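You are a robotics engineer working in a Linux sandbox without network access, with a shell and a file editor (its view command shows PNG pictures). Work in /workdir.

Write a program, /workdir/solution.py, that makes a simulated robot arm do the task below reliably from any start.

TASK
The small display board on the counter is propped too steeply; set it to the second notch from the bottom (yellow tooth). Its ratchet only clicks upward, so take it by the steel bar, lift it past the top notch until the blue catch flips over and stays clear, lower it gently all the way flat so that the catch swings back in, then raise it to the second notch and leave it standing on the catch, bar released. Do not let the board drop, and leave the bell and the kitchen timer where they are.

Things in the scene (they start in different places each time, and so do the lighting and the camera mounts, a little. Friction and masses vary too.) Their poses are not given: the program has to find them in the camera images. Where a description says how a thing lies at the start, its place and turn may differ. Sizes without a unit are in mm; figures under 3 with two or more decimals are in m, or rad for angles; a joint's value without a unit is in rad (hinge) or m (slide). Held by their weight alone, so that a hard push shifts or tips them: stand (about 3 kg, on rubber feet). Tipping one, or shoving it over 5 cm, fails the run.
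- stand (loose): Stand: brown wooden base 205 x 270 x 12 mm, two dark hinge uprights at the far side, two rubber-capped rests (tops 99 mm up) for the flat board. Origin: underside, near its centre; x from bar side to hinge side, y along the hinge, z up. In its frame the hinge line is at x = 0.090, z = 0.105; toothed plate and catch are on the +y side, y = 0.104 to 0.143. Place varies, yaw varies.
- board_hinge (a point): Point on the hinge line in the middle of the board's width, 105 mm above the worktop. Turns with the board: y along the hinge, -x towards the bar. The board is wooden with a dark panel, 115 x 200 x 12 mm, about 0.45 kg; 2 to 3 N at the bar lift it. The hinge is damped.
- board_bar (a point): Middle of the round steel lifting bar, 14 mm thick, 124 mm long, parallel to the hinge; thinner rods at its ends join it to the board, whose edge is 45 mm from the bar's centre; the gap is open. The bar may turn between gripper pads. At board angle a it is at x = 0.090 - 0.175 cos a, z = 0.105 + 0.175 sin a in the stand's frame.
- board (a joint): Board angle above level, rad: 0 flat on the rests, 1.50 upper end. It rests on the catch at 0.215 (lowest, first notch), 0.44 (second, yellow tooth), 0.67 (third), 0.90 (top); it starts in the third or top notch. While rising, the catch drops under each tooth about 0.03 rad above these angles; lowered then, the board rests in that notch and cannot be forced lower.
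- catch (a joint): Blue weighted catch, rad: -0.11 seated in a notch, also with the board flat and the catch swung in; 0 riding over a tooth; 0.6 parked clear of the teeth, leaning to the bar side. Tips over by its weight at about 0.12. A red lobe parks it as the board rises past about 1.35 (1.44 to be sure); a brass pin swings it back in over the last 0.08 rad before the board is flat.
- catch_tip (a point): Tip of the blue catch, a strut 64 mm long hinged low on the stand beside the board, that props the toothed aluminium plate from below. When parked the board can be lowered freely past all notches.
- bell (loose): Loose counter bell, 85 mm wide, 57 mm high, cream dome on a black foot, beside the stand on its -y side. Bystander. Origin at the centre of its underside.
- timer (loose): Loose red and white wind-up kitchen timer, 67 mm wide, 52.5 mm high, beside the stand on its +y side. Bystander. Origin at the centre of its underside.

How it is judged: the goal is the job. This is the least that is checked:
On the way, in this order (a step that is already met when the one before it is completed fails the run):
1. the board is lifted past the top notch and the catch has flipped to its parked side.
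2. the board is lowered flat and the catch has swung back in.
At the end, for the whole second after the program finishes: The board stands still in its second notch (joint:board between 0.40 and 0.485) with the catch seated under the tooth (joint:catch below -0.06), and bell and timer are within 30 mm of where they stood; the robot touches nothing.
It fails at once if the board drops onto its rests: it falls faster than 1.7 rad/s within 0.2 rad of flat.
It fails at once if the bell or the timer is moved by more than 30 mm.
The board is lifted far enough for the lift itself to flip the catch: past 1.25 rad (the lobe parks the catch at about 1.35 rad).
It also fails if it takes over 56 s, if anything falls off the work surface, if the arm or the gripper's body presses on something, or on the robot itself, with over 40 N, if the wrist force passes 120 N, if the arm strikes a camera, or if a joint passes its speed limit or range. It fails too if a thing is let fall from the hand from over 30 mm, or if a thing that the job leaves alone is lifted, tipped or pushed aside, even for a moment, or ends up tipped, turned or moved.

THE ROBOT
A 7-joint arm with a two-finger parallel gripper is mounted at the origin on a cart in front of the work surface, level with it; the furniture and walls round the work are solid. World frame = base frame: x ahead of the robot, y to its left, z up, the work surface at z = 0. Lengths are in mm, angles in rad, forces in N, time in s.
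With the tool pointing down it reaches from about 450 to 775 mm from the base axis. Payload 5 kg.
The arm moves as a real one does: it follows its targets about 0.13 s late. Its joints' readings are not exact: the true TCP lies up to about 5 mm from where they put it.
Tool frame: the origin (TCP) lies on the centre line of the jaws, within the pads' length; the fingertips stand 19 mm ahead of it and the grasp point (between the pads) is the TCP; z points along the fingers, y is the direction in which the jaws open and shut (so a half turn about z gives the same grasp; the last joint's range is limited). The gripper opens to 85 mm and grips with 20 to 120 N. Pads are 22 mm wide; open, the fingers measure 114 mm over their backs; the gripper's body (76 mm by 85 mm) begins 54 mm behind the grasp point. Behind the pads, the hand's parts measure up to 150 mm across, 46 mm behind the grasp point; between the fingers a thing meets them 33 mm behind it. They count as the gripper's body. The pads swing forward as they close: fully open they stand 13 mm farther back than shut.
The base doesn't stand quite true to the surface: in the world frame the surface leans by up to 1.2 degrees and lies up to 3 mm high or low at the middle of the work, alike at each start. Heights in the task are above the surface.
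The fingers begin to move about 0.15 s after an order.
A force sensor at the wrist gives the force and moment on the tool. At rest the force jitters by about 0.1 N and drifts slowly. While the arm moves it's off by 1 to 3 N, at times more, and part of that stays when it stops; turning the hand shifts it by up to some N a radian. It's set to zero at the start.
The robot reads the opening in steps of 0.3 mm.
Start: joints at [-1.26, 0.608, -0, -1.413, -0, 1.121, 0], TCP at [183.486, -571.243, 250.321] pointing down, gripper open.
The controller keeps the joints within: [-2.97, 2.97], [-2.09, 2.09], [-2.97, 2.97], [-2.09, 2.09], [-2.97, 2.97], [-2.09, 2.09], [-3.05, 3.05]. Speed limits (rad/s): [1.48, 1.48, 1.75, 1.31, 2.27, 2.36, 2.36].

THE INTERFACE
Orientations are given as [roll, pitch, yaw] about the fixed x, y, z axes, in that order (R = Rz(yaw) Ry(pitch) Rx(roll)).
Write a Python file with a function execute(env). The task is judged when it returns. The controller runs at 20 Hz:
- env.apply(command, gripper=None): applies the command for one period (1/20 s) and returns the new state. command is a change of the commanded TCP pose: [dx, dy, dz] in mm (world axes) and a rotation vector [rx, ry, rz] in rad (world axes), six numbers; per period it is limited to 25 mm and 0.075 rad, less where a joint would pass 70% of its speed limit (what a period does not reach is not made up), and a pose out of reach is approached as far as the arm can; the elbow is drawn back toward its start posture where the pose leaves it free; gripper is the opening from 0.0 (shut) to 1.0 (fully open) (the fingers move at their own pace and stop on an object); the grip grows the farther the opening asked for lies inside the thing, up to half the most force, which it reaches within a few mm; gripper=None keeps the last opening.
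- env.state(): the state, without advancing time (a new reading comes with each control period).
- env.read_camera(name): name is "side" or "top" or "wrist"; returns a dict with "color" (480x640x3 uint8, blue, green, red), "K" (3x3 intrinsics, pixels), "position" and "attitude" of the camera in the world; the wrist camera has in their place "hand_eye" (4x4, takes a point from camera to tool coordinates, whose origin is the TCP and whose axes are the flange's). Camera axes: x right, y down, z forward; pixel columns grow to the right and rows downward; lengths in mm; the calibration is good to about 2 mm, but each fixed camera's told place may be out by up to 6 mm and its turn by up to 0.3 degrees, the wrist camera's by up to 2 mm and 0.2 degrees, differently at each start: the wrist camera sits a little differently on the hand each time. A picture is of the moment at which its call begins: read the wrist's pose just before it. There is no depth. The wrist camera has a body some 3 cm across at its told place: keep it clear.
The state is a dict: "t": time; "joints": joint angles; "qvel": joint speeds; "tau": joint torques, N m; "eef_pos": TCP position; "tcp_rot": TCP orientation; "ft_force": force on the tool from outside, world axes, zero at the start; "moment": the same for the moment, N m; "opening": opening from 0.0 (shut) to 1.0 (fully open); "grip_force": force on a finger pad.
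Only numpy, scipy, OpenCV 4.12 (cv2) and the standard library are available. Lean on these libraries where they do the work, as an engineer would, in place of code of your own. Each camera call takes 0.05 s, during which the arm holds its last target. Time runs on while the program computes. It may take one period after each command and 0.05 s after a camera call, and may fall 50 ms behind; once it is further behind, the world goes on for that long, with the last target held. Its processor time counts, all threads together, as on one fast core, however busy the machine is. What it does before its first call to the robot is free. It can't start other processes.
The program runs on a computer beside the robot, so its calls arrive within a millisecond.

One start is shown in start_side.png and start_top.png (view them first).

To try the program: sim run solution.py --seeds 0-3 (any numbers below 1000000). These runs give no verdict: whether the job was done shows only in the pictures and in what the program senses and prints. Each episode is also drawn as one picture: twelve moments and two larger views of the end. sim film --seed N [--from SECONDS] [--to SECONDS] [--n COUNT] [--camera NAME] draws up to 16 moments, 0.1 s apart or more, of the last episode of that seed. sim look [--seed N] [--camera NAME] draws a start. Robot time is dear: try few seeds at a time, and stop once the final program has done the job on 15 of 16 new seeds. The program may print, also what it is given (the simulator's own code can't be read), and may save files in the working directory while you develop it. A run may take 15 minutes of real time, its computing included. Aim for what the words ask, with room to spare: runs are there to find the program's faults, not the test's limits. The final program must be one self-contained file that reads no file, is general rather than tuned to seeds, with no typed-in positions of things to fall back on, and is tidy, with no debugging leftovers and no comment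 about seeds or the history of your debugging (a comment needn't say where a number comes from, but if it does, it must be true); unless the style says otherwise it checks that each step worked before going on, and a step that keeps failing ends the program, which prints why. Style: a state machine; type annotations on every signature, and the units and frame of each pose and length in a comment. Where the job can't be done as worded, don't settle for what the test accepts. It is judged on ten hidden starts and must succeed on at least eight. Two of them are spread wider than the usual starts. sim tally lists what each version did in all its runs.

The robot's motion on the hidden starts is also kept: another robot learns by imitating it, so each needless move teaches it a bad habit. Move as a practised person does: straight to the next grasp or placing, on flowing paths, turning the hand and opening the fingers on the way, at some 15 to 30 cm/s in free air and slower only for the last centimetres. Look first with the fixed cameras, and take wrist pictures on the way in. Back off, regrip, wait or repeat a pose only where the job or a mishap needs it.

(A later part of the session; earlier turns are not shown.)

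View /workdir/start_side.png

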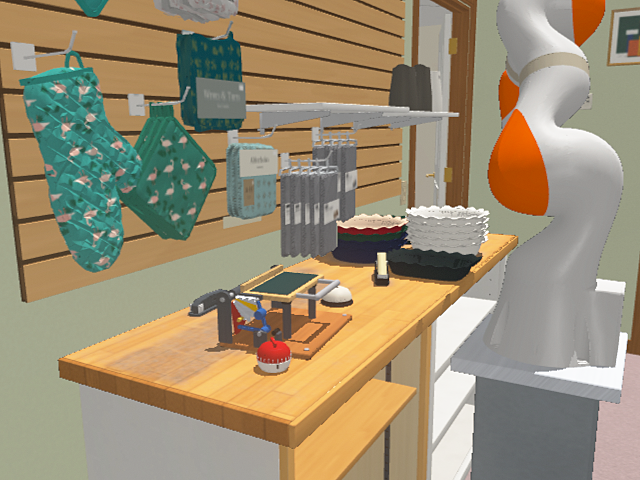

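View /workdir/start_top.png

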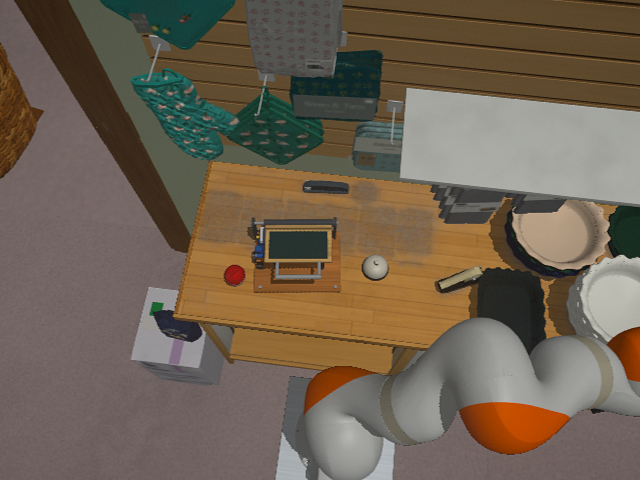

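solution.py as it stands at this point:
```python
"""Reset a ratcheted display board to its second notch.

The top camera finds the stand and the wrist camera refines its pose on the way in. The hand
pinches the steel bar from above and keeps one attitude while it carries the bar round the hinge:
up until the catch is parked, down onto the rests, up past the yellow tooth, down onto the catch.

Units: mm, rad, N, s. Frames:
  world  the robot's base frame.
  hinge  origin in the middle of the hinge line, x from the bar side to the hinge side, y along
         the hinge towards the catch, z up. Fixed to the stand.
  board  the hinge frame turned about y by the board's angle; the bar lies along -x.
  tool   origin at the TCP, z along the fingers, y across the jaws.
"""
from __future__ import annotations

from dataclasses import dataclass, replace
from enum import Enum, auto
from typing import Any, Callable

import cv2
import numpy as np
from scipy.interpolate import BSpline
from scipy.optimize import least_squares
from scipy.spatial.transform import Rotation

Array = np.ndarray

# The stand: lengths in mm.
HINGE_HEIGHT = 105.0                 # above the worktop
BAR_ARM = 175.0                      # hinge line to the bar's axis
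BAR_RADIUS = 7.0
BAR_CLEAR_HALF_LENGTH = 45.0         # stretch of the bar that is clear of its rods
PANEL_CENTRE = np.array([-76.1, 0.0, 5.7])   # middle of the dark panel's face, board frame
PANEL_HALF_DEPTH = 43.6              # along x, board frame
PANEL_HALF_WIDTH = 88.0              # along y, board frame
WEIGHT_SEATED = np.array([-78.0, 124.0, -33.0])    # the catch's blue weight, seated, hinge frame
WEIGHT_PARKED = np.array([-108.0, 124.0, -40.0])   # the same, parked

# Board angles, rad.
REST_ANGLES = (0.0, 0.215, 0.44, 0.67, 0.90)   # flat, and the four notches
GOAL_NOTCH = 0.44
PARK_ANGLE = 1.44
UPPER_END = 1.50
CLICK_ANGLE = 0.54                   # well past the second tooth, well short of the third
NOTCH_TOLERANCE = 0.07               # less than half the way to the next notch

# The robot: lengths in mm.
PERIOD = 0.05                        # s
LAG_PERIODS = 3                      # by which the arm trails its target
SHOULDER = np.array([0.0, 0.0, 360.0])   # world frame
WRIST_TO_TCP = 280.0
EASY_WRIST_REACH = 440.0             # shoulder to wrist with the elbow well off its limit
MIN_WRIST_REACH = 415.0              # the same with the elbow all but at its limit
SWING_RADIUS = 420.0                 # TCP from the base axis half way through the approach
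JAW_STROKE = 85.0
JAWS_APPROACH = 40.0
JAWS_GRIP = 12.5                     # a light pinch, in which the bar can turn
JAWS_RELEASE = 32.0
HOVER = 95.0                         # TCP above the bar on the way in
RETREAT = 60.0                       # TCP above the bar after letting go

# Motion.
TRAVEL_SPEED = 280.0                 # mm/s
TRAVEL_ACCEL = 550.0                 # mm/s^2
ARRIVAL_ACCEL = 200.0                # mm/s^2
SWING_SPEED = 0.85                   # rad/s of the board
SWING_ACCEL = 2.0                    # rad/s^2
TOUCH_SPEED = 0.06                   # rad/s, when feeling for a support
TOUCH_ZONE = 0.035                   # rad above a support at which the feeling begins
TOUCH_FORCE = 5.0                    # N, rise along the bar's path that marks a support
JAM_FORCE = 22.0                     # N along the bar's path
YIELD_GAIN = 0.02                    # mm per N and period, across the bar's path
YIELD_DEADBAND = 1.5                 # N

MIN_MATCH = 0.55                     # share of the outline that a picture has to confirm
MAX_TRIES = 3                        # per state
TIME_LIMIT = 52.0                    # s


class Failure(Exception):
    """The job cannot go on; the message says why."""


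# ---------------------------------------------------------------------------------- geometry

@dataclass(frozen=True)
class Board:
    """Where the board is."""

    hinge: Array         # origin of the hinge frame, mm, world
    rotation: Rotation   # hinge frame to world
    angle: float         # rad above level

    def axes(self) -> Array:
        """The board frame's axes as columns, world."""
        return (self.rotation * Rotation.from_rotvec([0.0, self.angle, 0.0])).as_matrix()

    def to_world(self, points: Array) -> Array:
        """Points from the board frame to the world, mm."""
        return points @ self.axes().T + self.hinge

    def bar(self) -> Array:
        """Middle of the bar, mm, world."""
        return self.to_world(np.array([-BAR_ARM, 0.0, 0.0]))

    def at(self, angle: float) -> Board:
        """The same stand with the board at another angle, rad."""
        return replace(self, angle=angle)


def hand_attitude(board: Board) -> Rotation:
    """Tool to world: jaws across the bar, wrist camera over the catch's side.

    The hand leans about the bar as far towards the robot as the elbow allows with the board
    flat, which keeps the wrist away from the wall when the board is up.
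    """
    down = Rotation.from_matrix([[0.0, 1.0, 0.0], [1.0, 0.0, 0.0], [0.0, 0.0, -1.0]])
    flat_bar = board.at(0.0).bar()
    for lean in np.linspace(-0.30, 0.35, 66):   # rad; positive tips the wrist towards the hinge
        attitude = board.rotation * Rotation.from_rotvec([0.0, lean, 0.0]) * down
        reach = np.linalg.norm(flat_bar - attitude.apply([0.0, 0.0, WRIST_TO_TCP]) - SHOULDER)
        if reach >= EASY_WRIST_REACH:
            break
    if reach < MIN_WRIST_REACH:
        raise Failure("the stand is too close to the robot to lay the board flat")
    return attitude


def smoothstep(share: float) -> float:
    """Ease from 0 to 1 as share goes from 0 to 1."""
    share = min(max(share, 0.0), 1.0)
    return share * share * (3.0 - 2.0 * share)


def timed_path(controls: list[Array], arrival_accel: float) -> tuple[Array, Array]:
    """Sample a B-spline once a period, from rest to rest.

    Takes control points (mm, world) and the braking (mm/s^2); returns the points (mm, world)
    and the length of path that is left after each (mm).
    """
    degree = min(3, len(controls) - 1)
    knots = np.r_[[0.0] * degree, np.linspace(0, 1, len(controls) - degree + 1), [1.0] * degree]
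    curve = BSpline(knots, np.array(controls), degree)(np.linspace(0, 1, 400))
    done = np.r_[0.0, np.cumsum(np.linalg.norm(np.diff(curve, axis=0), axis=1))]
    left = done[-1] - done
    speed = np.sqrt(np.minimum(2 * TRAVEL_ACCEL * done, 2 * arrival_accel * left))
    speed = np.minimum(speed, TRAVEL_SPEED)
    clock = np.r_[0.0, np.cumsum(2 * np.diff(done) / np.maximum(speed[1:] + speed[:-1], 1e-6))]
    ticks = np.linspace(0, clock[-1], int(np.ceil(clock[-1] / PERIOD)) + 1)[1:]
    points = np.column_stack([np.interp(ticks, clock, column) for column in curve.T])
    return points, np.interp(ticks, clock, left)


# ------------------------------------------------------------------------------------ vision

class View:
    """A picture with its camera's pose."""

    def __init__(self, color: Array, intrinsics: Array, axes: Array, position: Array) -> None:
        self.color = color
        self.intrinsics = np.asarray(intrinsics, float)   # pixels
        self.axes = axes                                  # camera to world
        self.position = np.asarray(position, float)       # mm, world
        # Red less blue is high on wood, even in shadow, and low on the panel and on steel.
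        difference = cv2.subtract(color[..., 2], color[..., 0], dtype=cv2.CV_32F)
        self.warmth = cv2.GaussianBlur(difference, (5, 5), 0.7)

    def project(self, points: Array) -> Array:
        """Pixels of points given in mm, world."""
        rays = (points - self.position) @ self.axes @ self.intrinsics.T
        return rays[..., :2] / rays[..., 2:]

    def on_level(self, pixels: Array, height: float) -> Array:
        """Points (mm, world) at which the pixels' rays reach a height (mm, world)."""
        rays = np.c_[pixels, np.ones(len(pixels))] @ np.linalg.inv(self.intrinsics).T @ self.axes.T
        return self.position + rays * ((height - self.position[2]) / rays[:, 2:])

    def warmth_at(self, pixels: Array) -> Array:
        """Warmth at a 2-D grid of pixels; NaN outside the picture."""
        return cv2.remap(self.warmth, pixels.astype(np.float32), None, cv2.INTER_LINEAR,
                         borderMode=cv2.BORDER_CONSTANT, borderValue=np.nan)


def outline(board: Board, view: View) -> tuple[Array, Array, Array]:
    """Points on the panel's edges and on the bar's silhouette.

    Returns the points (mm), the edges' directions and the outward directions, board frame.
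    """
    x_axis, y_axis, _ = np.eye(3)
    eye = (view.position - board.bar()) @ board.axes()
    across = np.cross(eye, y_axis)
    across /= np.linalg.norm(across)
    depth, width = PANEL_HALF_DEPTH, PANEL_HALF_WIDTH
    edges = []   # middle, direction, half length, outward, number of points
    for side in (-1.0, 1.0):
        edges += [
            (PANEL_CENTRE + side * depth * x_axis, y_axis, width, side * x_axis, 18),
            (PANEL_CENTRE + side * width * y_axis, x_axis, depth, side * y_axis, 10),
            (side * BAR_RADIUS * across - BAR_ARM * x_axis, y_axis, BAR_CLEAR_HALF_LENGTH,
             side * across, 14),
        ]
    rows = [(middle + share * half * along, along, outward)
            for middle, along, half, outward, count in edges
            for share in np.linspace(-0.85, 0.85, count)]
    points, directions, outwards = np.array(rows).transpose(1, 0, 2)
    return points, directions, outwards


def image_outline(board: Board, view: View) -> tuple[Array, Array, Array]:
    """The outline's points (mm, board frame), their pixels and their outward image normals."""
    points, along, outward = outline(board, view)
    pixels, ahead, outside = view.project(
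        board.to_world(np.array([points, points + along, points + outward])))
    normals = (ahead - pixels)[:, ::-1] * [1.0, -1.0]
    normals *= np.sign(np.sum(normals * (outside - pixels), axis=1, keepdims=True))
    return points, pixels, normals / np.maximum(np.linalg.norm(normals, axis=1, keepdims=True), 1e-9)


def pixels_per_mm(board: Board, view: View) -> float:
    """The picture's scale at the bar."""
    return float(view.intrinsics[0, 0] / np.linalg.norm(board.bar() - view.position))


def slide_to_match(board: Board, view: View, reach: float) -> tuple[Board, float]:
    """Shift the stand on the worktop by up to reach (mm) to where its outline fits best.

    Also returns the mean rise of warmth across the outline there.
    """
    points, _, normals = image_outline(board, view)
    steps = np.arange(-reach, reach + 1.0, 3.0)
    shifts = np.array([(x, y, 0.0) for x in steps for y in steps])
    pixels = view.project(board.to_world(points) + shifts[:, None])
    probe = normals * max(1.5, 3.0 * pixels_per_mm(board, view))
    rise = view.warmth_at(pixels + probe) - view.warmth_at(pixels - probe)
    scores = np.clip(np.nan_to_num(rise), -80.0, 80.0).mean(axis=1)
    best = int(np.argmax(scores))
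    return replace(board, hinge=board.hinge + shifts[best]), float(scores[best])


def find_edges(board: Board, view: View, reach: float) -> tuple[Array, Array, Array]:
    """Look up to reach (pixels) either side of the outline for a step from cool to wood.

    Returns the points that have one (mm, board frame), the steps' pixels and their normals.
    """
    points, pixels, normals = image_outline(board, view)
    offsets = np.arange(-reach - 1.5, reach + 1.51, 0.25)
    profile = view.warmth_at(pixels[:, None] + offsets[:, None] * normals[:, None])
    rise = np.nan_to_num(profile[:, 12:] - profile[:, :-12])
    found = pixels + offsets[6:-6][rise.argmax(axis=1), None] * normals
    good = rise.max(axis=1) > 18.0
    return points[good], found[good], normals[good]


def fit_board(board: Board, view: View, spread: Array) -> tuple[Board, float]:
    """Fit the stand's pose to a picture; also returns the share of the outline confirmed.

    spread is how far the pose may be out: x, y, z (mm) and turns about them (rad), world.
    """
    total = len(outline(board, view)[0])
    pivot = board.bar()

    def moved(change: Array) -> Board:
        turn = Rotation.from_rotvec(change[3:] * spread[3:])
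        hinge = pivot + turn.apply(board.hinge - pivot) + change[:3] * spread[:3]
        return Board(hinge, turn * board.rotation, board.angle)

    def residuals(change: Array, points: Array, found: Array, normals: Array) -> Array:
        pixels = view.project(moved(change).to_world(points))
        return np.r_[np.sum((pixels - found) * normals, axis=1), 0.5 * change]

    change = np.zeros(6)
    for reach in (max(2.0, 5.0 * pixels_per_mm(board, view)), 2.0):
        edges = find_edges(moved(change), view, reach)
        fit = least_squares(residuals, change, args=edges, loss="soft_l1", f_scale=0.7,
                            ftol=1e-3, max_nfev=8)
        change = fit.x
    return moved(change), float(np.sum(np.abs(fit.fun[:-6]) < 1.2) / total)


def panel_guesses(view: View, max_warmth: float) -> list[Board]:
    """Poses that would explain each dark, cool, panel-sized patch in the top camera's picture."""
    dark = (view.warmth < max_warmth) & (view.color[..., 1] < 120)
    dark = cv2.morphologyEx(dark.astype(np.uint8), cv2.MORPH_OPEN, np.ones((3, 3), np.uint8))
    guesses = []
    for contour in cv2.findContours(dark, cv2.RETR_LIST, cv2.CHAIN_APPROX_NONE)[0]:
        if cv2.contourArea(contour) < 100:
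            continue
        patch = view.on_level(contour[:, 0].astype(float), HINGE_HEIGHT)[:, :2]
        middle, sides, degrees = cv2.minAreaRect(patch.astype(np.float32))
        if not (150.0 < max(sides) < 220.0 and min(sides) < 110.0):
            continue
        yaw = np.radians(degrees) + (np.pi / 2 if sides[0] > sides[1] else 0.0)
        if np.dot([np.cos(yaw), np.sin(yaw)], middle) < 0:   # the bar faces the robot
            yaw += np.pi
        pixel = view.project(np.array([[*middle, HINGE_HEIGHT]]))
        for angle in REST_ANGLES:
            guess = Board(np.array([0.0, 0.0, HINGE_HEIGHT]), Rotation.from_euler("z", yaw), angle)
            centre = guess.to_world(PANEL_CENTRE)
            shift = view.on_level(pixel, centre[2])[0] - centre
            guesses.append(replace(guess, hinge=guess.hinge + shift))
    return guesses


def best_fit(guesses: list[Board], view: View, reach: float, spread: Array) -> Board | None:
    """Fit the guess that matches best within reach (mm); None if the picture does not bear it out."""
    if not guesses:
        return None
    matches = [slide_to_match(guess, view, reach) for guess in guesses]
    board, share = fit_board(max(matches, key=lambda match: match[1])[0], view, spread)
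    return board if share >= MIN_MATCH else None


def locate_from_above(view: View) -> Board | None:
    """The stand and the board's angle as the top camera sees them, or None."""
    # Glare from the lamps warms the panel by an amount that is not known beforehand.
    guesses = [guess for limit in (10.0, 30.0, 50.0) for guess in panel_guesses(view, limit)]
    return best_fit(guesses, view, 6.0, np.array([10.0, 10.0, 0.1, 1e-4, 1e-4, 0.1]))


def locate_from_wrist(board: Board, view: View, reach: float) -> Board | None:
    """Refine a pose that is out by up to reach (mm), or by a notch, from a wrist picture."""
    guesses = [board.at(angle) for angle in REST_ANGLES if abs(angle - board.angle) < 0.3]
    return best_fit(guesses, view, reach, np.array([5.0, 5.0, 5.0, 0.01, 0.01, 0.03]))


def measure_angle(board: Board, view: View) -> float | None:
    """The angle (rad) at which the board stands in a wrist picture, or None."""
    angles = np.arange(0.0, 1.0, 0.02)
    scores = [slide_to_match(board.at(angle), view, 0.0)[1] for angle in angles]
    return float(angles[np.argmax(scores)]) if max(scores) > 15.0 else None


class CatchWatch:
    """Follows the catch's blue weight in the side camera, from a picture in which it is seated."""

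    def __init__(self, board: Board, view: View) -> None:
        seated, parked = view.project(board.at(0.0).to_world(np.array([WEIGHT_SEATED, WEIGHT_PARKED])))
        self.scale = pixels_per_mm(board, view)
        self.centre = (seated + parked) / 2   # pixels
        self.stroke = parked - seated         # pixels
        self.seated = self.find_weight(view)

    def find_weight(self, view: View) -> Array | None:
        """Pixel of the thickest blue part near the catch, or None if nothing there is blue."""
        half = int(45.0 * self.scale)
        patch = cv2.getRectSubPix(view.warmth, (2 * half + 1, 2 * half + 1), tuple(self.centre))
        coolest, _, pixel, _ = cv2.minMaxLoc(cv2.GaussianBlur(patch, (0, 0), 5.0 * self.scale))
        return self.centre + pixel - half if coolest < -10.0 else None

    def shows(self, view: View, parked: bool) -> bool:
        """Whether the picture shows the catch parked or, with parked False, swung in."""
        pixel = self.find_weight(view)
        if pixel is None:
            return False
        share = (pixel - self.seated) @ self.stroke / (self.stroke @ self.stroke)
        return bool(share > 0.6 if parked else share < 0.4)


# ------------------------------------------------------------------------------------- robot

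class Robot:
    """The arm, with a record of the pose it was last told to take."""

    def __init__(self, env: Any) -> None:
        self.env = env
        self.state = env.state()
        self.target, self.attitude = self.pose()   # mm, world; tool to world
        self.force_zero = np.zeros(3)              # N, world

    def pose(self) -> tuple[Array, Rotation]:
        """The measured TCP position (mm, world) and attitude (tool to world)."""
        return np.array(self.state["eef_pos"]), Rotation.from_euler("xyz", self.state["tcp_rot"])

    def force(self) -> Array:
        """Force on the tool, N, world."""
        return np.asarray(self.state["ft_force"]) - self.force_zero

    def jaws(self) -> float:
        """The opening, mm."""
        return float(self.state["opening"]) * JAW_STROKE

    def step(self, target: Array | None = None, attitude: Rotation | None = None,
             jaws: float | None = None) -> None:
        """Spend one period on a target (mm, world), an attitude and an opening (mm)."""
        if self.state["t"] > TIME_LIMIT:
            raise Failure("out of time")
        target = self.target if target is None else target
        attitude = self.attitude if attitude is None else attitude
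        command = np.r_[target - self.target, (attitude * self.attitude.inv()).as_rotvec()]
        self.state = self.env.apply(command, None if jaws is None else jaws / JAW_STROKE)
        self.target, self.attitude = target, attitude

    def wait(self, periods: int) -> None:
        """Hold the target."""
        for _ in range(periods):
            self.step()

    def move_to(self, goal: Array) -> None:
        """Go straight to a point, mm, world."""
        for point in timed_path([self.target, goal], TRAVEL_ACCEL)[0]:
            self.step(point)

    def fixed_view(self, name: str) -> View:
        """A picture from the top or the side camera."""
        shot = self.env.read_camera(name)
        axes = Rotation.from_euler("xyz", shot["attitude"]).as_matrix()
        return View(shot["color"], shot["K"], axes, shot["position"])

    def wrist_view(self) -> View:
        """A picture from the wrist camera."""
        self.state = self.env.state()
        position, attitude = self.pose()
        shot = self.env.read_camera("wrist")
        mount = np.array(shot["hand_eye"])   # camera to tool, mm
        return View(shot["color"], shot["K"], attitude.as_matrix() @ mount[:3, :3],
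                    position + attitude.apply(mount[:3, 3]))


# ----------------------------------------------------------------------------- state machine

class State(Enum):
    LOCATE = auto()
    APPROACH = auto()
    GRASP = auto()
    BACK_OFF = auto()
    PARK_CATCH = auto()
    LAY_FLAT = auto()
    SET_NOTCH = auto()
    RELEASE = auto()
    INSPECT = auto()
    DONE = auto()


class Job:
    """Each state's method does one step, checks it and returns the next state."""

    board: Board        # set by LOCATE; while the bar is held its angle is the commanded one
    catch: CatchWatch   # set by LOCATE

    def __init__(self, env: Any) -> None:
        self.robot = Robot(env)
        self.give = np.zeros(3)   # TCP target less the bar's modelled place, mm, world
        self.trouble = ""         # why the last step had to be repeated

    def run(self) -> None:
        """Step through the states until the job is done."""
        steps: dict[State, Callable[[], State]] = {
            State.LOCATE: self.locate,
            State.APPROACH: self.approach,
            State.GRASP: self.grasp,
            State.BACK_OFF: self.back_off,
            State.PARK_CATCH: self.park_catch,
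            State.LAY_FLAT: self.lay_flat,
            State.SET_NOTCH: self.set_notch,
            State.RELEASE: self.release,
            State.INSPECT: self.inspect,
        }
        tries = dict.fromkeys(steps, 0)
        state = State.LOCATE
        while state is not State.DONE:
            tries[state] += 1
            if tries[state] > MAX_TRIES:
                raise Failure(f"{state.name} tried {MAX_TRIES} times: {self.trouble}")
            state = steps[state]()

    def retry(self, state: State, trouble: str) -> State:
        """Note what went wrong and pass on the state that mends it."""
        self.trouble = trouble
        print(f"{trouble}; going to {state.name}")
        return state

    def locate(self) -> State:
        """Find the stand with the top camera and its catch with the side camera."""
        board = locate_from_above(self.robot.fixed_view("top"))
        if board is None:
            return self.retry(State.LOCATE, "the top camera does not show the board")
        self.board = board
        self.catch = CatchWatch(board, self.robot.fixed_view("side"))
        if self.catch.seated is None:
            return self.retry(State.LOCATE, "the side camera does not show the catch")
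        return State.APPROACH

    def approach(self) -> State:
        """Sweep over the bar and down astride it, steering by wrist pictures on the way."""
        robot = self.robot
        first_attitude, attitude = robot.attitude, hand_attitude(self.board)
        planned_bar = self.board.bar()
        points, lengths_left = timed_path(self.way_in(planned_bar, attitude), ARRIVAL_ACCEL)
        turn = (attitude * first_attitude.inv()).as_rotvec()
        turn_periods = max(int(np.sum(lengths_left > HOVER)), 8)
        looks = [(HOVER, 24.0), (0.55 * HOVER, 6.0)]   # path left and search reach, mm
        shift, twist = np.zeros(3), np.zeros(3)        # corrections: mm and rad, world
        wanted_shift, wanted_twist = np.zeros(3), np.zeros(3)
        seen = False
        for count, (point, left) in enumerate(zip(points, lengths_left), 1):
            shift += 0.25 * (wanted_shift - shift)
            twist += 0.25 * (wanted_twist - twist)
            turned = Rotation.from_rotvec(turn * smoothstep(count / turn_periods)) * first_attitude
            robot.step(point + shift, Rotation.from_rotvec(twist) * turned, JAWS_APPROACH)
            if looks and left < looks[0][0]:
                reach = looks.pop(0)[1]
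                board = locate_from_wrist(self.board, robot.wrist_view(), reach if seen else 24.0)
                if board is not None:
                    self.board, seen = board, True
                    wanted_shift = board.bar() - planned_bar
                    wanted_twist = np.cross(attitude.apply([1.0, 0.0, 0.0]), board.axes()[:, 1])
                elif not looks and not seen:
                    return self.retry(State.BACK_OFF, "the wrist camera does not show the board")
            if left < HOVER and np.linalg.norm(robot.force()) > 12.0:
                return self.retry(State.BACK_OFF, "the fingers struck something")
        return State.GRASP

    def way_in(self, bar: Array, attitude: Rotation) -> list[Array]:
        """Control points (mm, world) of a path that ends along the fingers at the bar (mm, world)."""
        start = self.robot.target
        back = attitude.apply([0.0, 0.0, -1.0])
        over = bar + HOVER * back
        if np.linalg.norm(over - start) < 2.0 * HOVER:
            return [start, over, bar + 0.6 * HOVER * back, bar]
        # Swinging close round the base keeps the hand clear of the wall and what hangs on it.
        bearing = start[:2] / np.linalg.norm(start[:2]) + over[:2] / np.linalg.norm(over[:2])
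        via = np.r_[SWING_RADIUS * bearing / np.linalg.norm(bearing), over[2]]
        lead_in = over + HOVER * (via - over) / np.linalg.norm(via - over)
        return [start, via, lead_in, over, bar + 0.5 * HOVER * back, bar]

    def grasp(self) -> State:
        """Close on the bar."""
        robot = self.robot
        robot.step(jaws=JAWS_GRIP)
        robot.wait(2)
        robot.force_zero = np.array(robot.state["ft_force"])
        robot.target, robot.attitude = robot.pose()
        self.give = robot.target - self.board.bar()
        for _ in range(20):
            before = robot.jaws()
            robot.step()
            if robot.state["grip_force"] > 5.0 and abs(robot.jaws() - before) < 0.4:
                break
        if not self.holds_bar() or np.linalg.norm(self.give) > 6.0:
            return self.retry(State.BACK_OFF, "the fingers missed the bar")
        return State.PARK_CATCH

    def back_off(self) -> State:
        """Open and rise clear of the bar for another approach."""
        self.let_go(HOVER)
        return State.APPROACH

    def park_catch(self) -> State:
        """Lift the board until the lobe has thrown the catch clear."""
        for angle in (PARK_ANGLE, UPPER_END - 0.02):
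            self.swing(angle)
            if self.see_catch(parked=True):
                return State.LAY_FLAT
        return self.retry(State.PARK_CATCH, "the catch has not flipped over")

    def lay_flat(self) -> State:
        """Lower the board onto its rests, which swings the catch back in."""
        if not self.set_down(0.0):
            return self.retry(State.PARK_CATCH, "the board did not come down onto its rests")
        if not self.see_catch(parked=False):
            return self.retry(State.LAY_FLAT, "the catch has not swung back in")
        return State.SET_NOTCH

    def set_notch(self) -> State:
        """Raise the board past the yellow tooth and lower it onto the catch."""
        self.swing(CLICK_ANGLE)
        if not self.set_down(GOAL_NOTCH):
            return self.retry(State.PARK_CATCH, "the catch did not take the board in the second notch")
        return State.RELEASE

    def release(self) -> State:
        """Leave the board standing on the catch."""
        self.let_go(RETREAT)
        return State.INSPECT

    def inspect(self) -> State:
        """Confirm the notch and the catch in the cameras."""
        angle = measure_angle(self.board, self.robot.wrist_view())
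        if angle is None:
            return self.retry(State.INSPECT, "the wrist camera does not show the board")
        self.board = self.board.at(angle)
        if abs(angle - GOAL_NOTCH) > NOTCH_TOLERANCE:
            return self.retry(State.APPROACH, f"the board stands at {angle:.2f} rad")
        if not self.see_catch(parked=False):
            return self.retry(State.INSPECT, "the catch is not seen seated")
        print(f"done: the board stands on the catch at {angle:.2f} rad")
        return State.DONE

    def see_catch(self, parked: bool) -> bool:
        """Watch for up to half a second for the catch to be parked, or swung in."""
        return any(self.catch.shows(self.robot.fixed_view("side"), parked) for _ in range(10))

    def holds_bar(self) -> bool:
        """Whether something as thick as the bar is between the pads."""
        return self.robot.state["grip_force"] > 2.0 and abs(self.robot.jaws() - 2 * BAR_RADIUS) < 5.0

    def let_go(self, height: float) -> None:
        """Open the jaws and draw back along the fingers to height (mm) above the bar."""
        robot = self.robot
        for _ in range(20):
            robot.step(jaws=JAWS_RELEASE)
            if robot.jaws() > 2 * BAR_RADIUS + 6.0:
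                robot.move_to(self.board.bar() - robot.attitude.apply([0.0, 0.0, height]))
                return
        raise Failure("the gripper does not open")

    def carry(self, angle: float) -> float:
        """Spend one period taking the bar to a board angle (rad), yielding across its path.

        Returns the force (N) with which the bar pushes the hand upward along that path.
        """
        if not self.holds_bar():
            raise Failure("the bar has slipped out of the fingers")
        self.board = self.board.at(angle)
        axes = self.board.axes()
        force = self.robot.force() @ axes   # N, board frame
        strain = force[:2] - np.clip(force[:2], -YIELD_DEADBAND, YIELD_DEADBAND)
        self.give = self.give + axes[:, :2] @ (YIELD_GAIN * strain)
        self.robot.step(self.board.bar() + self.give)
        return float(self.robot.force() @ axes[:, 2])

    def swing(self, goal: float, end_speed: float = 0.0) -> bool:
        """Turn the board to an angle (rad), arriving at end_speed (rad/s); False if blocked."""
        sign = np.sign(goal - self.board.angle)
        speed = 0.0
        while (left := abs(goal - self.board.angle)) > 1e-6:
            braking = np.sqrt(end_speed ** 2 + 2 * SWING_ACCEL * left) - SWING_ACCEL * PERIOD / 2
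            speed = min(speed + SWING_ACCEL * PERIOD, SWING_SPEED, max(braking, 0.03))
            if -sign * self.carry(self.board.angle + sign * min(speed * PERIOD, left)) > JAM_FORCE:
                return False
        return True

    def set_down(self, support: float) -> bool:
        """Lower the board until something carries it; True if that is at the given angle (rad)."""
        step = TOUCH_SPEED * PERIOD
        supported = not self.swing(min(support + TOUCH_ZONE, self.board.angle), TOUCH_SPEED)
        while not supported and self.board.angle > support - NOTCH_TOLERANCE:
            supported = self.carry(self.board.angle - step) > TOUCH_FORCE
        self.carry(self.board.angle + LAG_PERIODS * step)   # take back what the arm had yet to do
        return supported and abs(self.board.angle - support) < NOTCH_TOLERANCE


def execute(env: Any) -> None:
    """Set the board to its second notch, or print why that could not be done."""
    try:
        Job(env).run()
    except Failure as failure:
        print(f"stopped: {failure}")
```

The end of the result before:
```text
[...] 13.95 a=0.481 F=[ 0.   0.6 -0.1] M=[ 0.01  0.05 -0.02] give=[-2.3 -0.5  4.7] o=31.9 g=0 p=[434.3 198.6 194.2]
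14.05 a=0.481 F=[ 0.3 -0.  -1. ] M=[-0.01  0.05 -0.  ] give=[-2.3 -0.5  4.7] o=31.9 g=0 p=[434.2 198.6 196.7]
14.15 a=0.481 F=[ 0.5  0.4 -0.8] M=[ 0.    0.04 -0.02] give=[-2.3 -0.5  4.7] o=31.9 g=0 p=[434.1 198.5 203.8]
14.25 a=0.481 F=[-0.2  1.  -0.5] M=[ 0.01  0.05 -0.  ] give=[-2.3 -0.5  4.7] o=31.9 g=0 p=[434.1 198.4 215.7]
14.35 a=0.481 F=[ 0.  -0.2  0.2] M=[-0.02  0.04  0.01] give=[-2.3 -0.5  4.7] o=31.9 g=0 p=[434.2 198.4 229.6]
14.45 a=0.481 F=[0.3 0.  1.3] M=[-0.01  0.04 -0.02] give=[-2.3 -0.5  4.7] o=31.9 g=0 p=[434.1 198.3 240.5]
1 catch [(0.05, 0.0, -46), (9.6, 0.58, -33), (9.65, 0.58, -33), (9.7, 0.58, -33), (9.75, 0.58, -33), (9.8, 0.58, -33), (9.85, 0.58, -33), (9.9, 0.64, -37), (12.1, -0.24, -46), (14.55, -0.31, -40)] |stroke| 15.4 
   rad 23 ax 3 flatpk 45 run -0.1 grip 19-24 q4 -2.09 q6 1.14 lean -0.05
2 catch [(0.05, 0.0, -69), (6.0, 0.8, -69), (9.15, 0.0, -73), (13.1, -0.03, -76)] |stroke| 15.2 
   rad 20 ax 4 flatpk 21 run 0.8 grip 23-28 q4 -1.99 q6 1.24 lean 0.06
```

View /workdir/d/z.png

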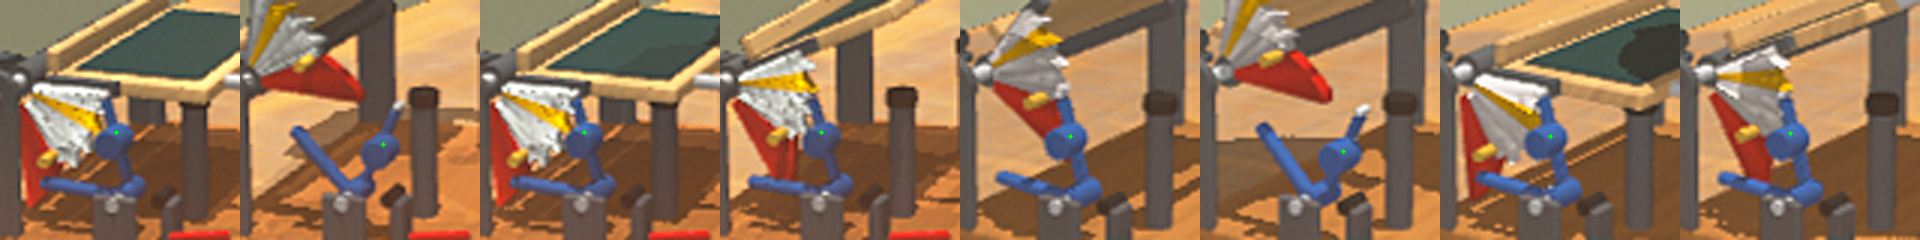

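```bash
cd /workdir; python3 - <<'E'
s=open('solution.py').read()
def rep(a,b):
    global s
    assert a in s,a
    s=s.replace(a,b)
def between(a,b,new):
    global s
    i=s.index(a);j=s.index(b,i);s=s[:i]+new+s[j:]
rep("[-108.0, 124.0, -40.0]","[-103.0, 124.0, -39.0]")
rep("share > 0.6 if parked else share < 0.4","share > 0.55 if parked else share < 0.4")
rep("SWING_RADIUS = 420.0                 # TCP from the base axis half way through the approach\n","")
rep("HOVER = 95.0 ","GRASP_DEPTH = 5.0                    # bar behind the TCP: it rolls towards the fingertips later\nHOVER = 95.0 ")
rep("TOUCH_ZONE = 0.035 ","TOUCH_ZONE = 0.045 ")
rep("TOUCH_SPEED = 0.06 ","TOUCH_SPEED = 0.065")
rep('''def hand_attitude(''','''def wrist_reach(tcp: Array, attitude: Rotation) -> Array:
    """Distance (mm) from shoulder to wrist for one or many TCP poses (mm, world)."""
    return np.linalg.norm(tcp - attitude.apply([0.0, 0.0, WRIST_TO_TCP]) - SHOULDER, axis=-1)


def hand_attitude(''')
rep("np.linalg.norm(flat_bar - attitude.apply([0.0, 0.0, WRIST_TO_TCP]) - SHOULDER)","wrist_reach(flat_bar, attitude)")
between("def smoothstep","def timed_path","")
rep('''# ------------------------------------------------------------------------------------ vision''','''def plan_approach(start: Array, start_attitude: Rotation, goal: Array,
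                  attitude: Rotation) -> tuple[Array, Rotation, Array]:
    """A path between two TCP poses (mm, world) that ends along the fingers.

    It passes as close round the base as the elbow allows, which keeps the hand clear of the wall
    and what hangs on it. Returns, per period, the point, the attitude and the path left (mm).
    """
    back = attitude.apply([0.0, 0.0, -1.0])
    over = goal + HOVER * back
    bearing = start[:2] / np.linalg.norm(start[:2]) + over[:2] / np.linalg.norm(over[:2])
    turn = (attitude * start_attitude.inv()).as_rotvec()
    for radius in np.arange(400.0, 600.0, 15.0):   # mm from the base axis
        via = np.r_[radius * bearing / np.linalg.norm(bearing), max(start[2], over[2])]
        lead_in = over + HOVER * (via - over) / np.linalg.norm(via - over)
        sweep = [via, lead_in] if np.linalg.norm(over - start) > 2.0 * HOVER else []
        points, left = timed_path([start, *sweep, over, goal + 0.5 * HOVER * back, goal], ARRIVAL_ACCEL)
        share = np.minimum(np.arange(1, len(points) + 1) / max(np.sum(left > HOVER), 8), 1.0)
        attitudes = Rotation.from_rotvec(np.outer(share ** 2 * (3 - 2 * share), turn)) * start_attitude
        reaches = wrist_reach(points, attitudes)
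        if reaches.min() >= min(EASY_WRIST_REACH, reaches[-1]) - 1.0:
            break
    return points, attitudes, left


# ------------------------------------------------------------------------------------ vision''')
between("        first_attitude, attitude =","        looks =",'''        attitude = hand_attitude(self.board)
        planned_bar = self.board.bar()
        goal = planned_bar + attitude.apply([0.0, 0.0, GRASP_DEPTH])
        path = plan_approach(robot.target, robot.attitude, goal, attitude)
''')
rep("        for count, (point, left) in enumerate(zip(points, lengths_left), 1):","        for point, turned, left in zip(*path):")
rep("            turned = Rotation.from_rotvec(turn * smoothstep(count / turn_periods)) * first_attitude\n","")
between('''        return State.GRASP

    def way_in''',"    def grasp",'''        if np.linalg.norm(robot.pose()[0] - robot.target) > 4.0:
            return self.retry(State.BACK_OFF, "the hand did not arrive at the bar")
        return State.GRASP

''')
rep('''        robot.wait(2)
        robot.force_zero = np.array(robot.state["ft_force"])
        robot.target, robot.attitude = robot.pose()
''','''        robot.wait(2)   # the fingers have yet to touch, so the force is the sensor's own
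        robot.force_zero = np.array(robot.state["ft_force"])
''')
rep(" or np.linalg.norm(self.give) > 6.0","")
rep('''        self.let_go(HOVER)
''','''        self.robot.settle()
        self.let_go(HOVER)
''')
rep('''    def move_to(''','''    def settle(self) -> None:
        """Let the arm come to rest and take the pose it has reached as the target."""
        self.wait(2 * LAG_PERIODS)
        self.target, self.attitude = self.pose()

    def move_to(''')
rep('''        self.board = self.board.at(angle)
        axes =''','''        # On the way up the bar rolls along the pad that pushes it, towards the fingertips.
        rolled = BAR_RADIUS * max(angle - self.board.angle, 0.0)
        self.give = self.give - self.robot.attitude.apply([0.0, 0.0, rolled])
        self.board = self.board.at(angle)
        axes =''')
rep('''        return supported and abs(self.board.angle - support) < NOTCH_TOLERANCE
''','''        if not supported or abs(self.board.angle - support) > NOTCH_TOLERANCE:
            return False
        self.board = self.board.at(support)
        self.give = self.robot.target - self.board.bar()
        return True
''')
rep("NOTCH_TOLERANCE = 0.07 ","NOTCH_TOLERANCE = 0.09 ")
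open('solution.py','w').write(s)
E
cat > t3.py <<'E'
import solution as S,numpy as np,itertools,time
from scipy.spatial.transform import Rotation as Ro
st=np.array([183.5,-571.2,250.3]);R0=Ro.from_euler('xyz',[np.pi,0,-1.26])
for hx,hy,yaw,a in itertools.product((510,580,660),(90,300),(-.45,.45),(0,.9)):
    b=S.Board(np.array([hx,hy,110.]),Ro.from_euler('z',yaw),a)
    try:R=S.hand_attitude(b)
    except S.Failure: print(hx,hy,yaw,a,'close');continue
    t=time.time();p,A,l=S.plan_approach(st,R0,b.bar()+R.apply([0,0,5]),R);t=time.time()-t
    # clearance from the shelf corner region (x>564,y<-73,z 440..490)
    def d(q): return np.linalg.norm(np.c_[np.maximum(564-q[:,0],0),np.maximum(q[:,1]+73,0),np.maximum(np.maximum(q[:,2]-490,440-q[:,2]),0)],axis=1).min()
    cl=min(d(p+A.apply(o))-r for o,r in (([0,0,-60],75),([80,-24,-124],25),([0,0,-150],55),([0,0,-210],70),([0,0,-280],95)))
    top=b.at(1.44).bar()+R.apply([0,0,-250])
    w=np.linalg.norm((A[1:]*A[:-1].inv()).as_rotvec(),axis=1).max()
    print(hx,hy,yaw,a,'lean',(R.apply([0,0,-1])@b.rotation.as_matrix())[0].round(2),'reach',S.wrist_reach(p,A).min().round(),'shelf',round(cl),'n',len(p),'w',w.round(3),'wrist top',top.round(),round(t,3))
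E
python3 t3.py
```

```text
510 90 -0.45 0 lean 0.27 reach 440.0 shelf 44 n 80 w 0.06 wrist top [549.  71. 524.] 0.001
510 90 -0.45 0.9 lean 0.27 reach 503.0 shelf 61 n 78 w 0.062 wrist top [549.  71. 524.] 0.001
510 90 0.45 0 lean 0.33 reach 438.0 shelf 26 n 71 w 0.088 wrist top [565. 116. 519.] 0.001
510 90 0.45 0.9 lean 0.33 reach 458.0 shelf 56 n 73 w 0.085 wrist top [565. 116. 519.] 0.0
510 300 -0.45 0 lean -0.3 reach 443.0 shelf 50 n 101 w 0.044 wrist top [423. 342. 522.] 0.003
510 300 -0.45 0.9 lean -0.3 reach 445.0 shelf 72 n 96 w 0.047 wrist top [423. 342. 522.] 0.002
510 300 0.45 0 lean 0.08 reach 440.0 shelf 54 n 86 w 0.068 wrist top [507. 299. 533.] 0.002
510 300 0.45 0.9 lean 0.08 reach 450.0 shelf 117 n 87 w 0.067 wrist top [507. 299. 533.] 0.0
580 90 -0.45 0 lean -0.07 reach 441.0 shelf 41 n 83 w 0.057 wrist top [544. 108. 533.] 0.002
580 90 -0.45 0.9 lean -0.07 reach 453.0 shelf 92 n 80 w 0.06 wrist top [544. 108. 533.] 0.0
580 90 0.45 0 lean 0.07 reach 441.0 shelf 46 n 71 w 0.088 wrist top [575.  88. 533.] 0.001
580 90 0.45 0.9 lean 0.07 reach 475.0 shelf 48 n 74 w 0.083 wrist top [575.  88. 533.] 0.0
580 300 -0.45 0 lean -0.3 reach 446.0 shelf 56 n 99 w 0.045 wrist top [493. 342. 522.] 0.003
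580 300 -0.45 0.9 lean -0.3 reach 440.0 shelf 79 n 95 w 0.048 wrist top [493. 342. 522.] 0.001
580 300 0.45 0 lean -0.13 reach 439.0 shelf 15 n 89 w 0.065 wrist top [530. 276. 531.] 0.003
580 300 0.45 0.9 lean -0.13 reach 450.0 shelf 106 n 88 w 0.066 wrist top [530. 276. 531.] 0.0
660 90 -0.45 0 lean -0.3 reach 443.0 shelf 38 n 85 w 0.055 wrist top [573. 132. 522.] 0.003
660 90 -0.45 0.9 lean -0.3 reach 447.0 shelf 59 n 83 w 0.057 wrist top [573. 132. 522.] 0.001
660 90 0.45 0 lean -0.25 reach 435.0 shelf 40 n 75 w 0.082 wrist top [584.  53. 526.] 0.003
660 90 0.45 0.9 lean -0.25 reach 469.0 shelf 14 n 76 w 0.08 wrist top [584.  53. 526.] 0.0
660 300 -0.45 0 lean -0.3 reach 443.0 shelf 59 n 99 w 0.045 wrist top [573. 342. 522.] 0.002
660 300 -0.45 0.9 lean -0.3 reach 444.0 shelf 71 n 97 w 0.047 wrist top [573. 342. 522.] 0.001
660 300 0.45 0 lean -0.3 reach 439.0 shelf 24 n 89 w 0.065 wrist top [573. 258. 522.] 0.003
660 300 0.45 0.9 lean -0.3 reach 447.0 shelf 88 n 89 w 0.065 wrist top [573. 258. 522.] 0.0
```

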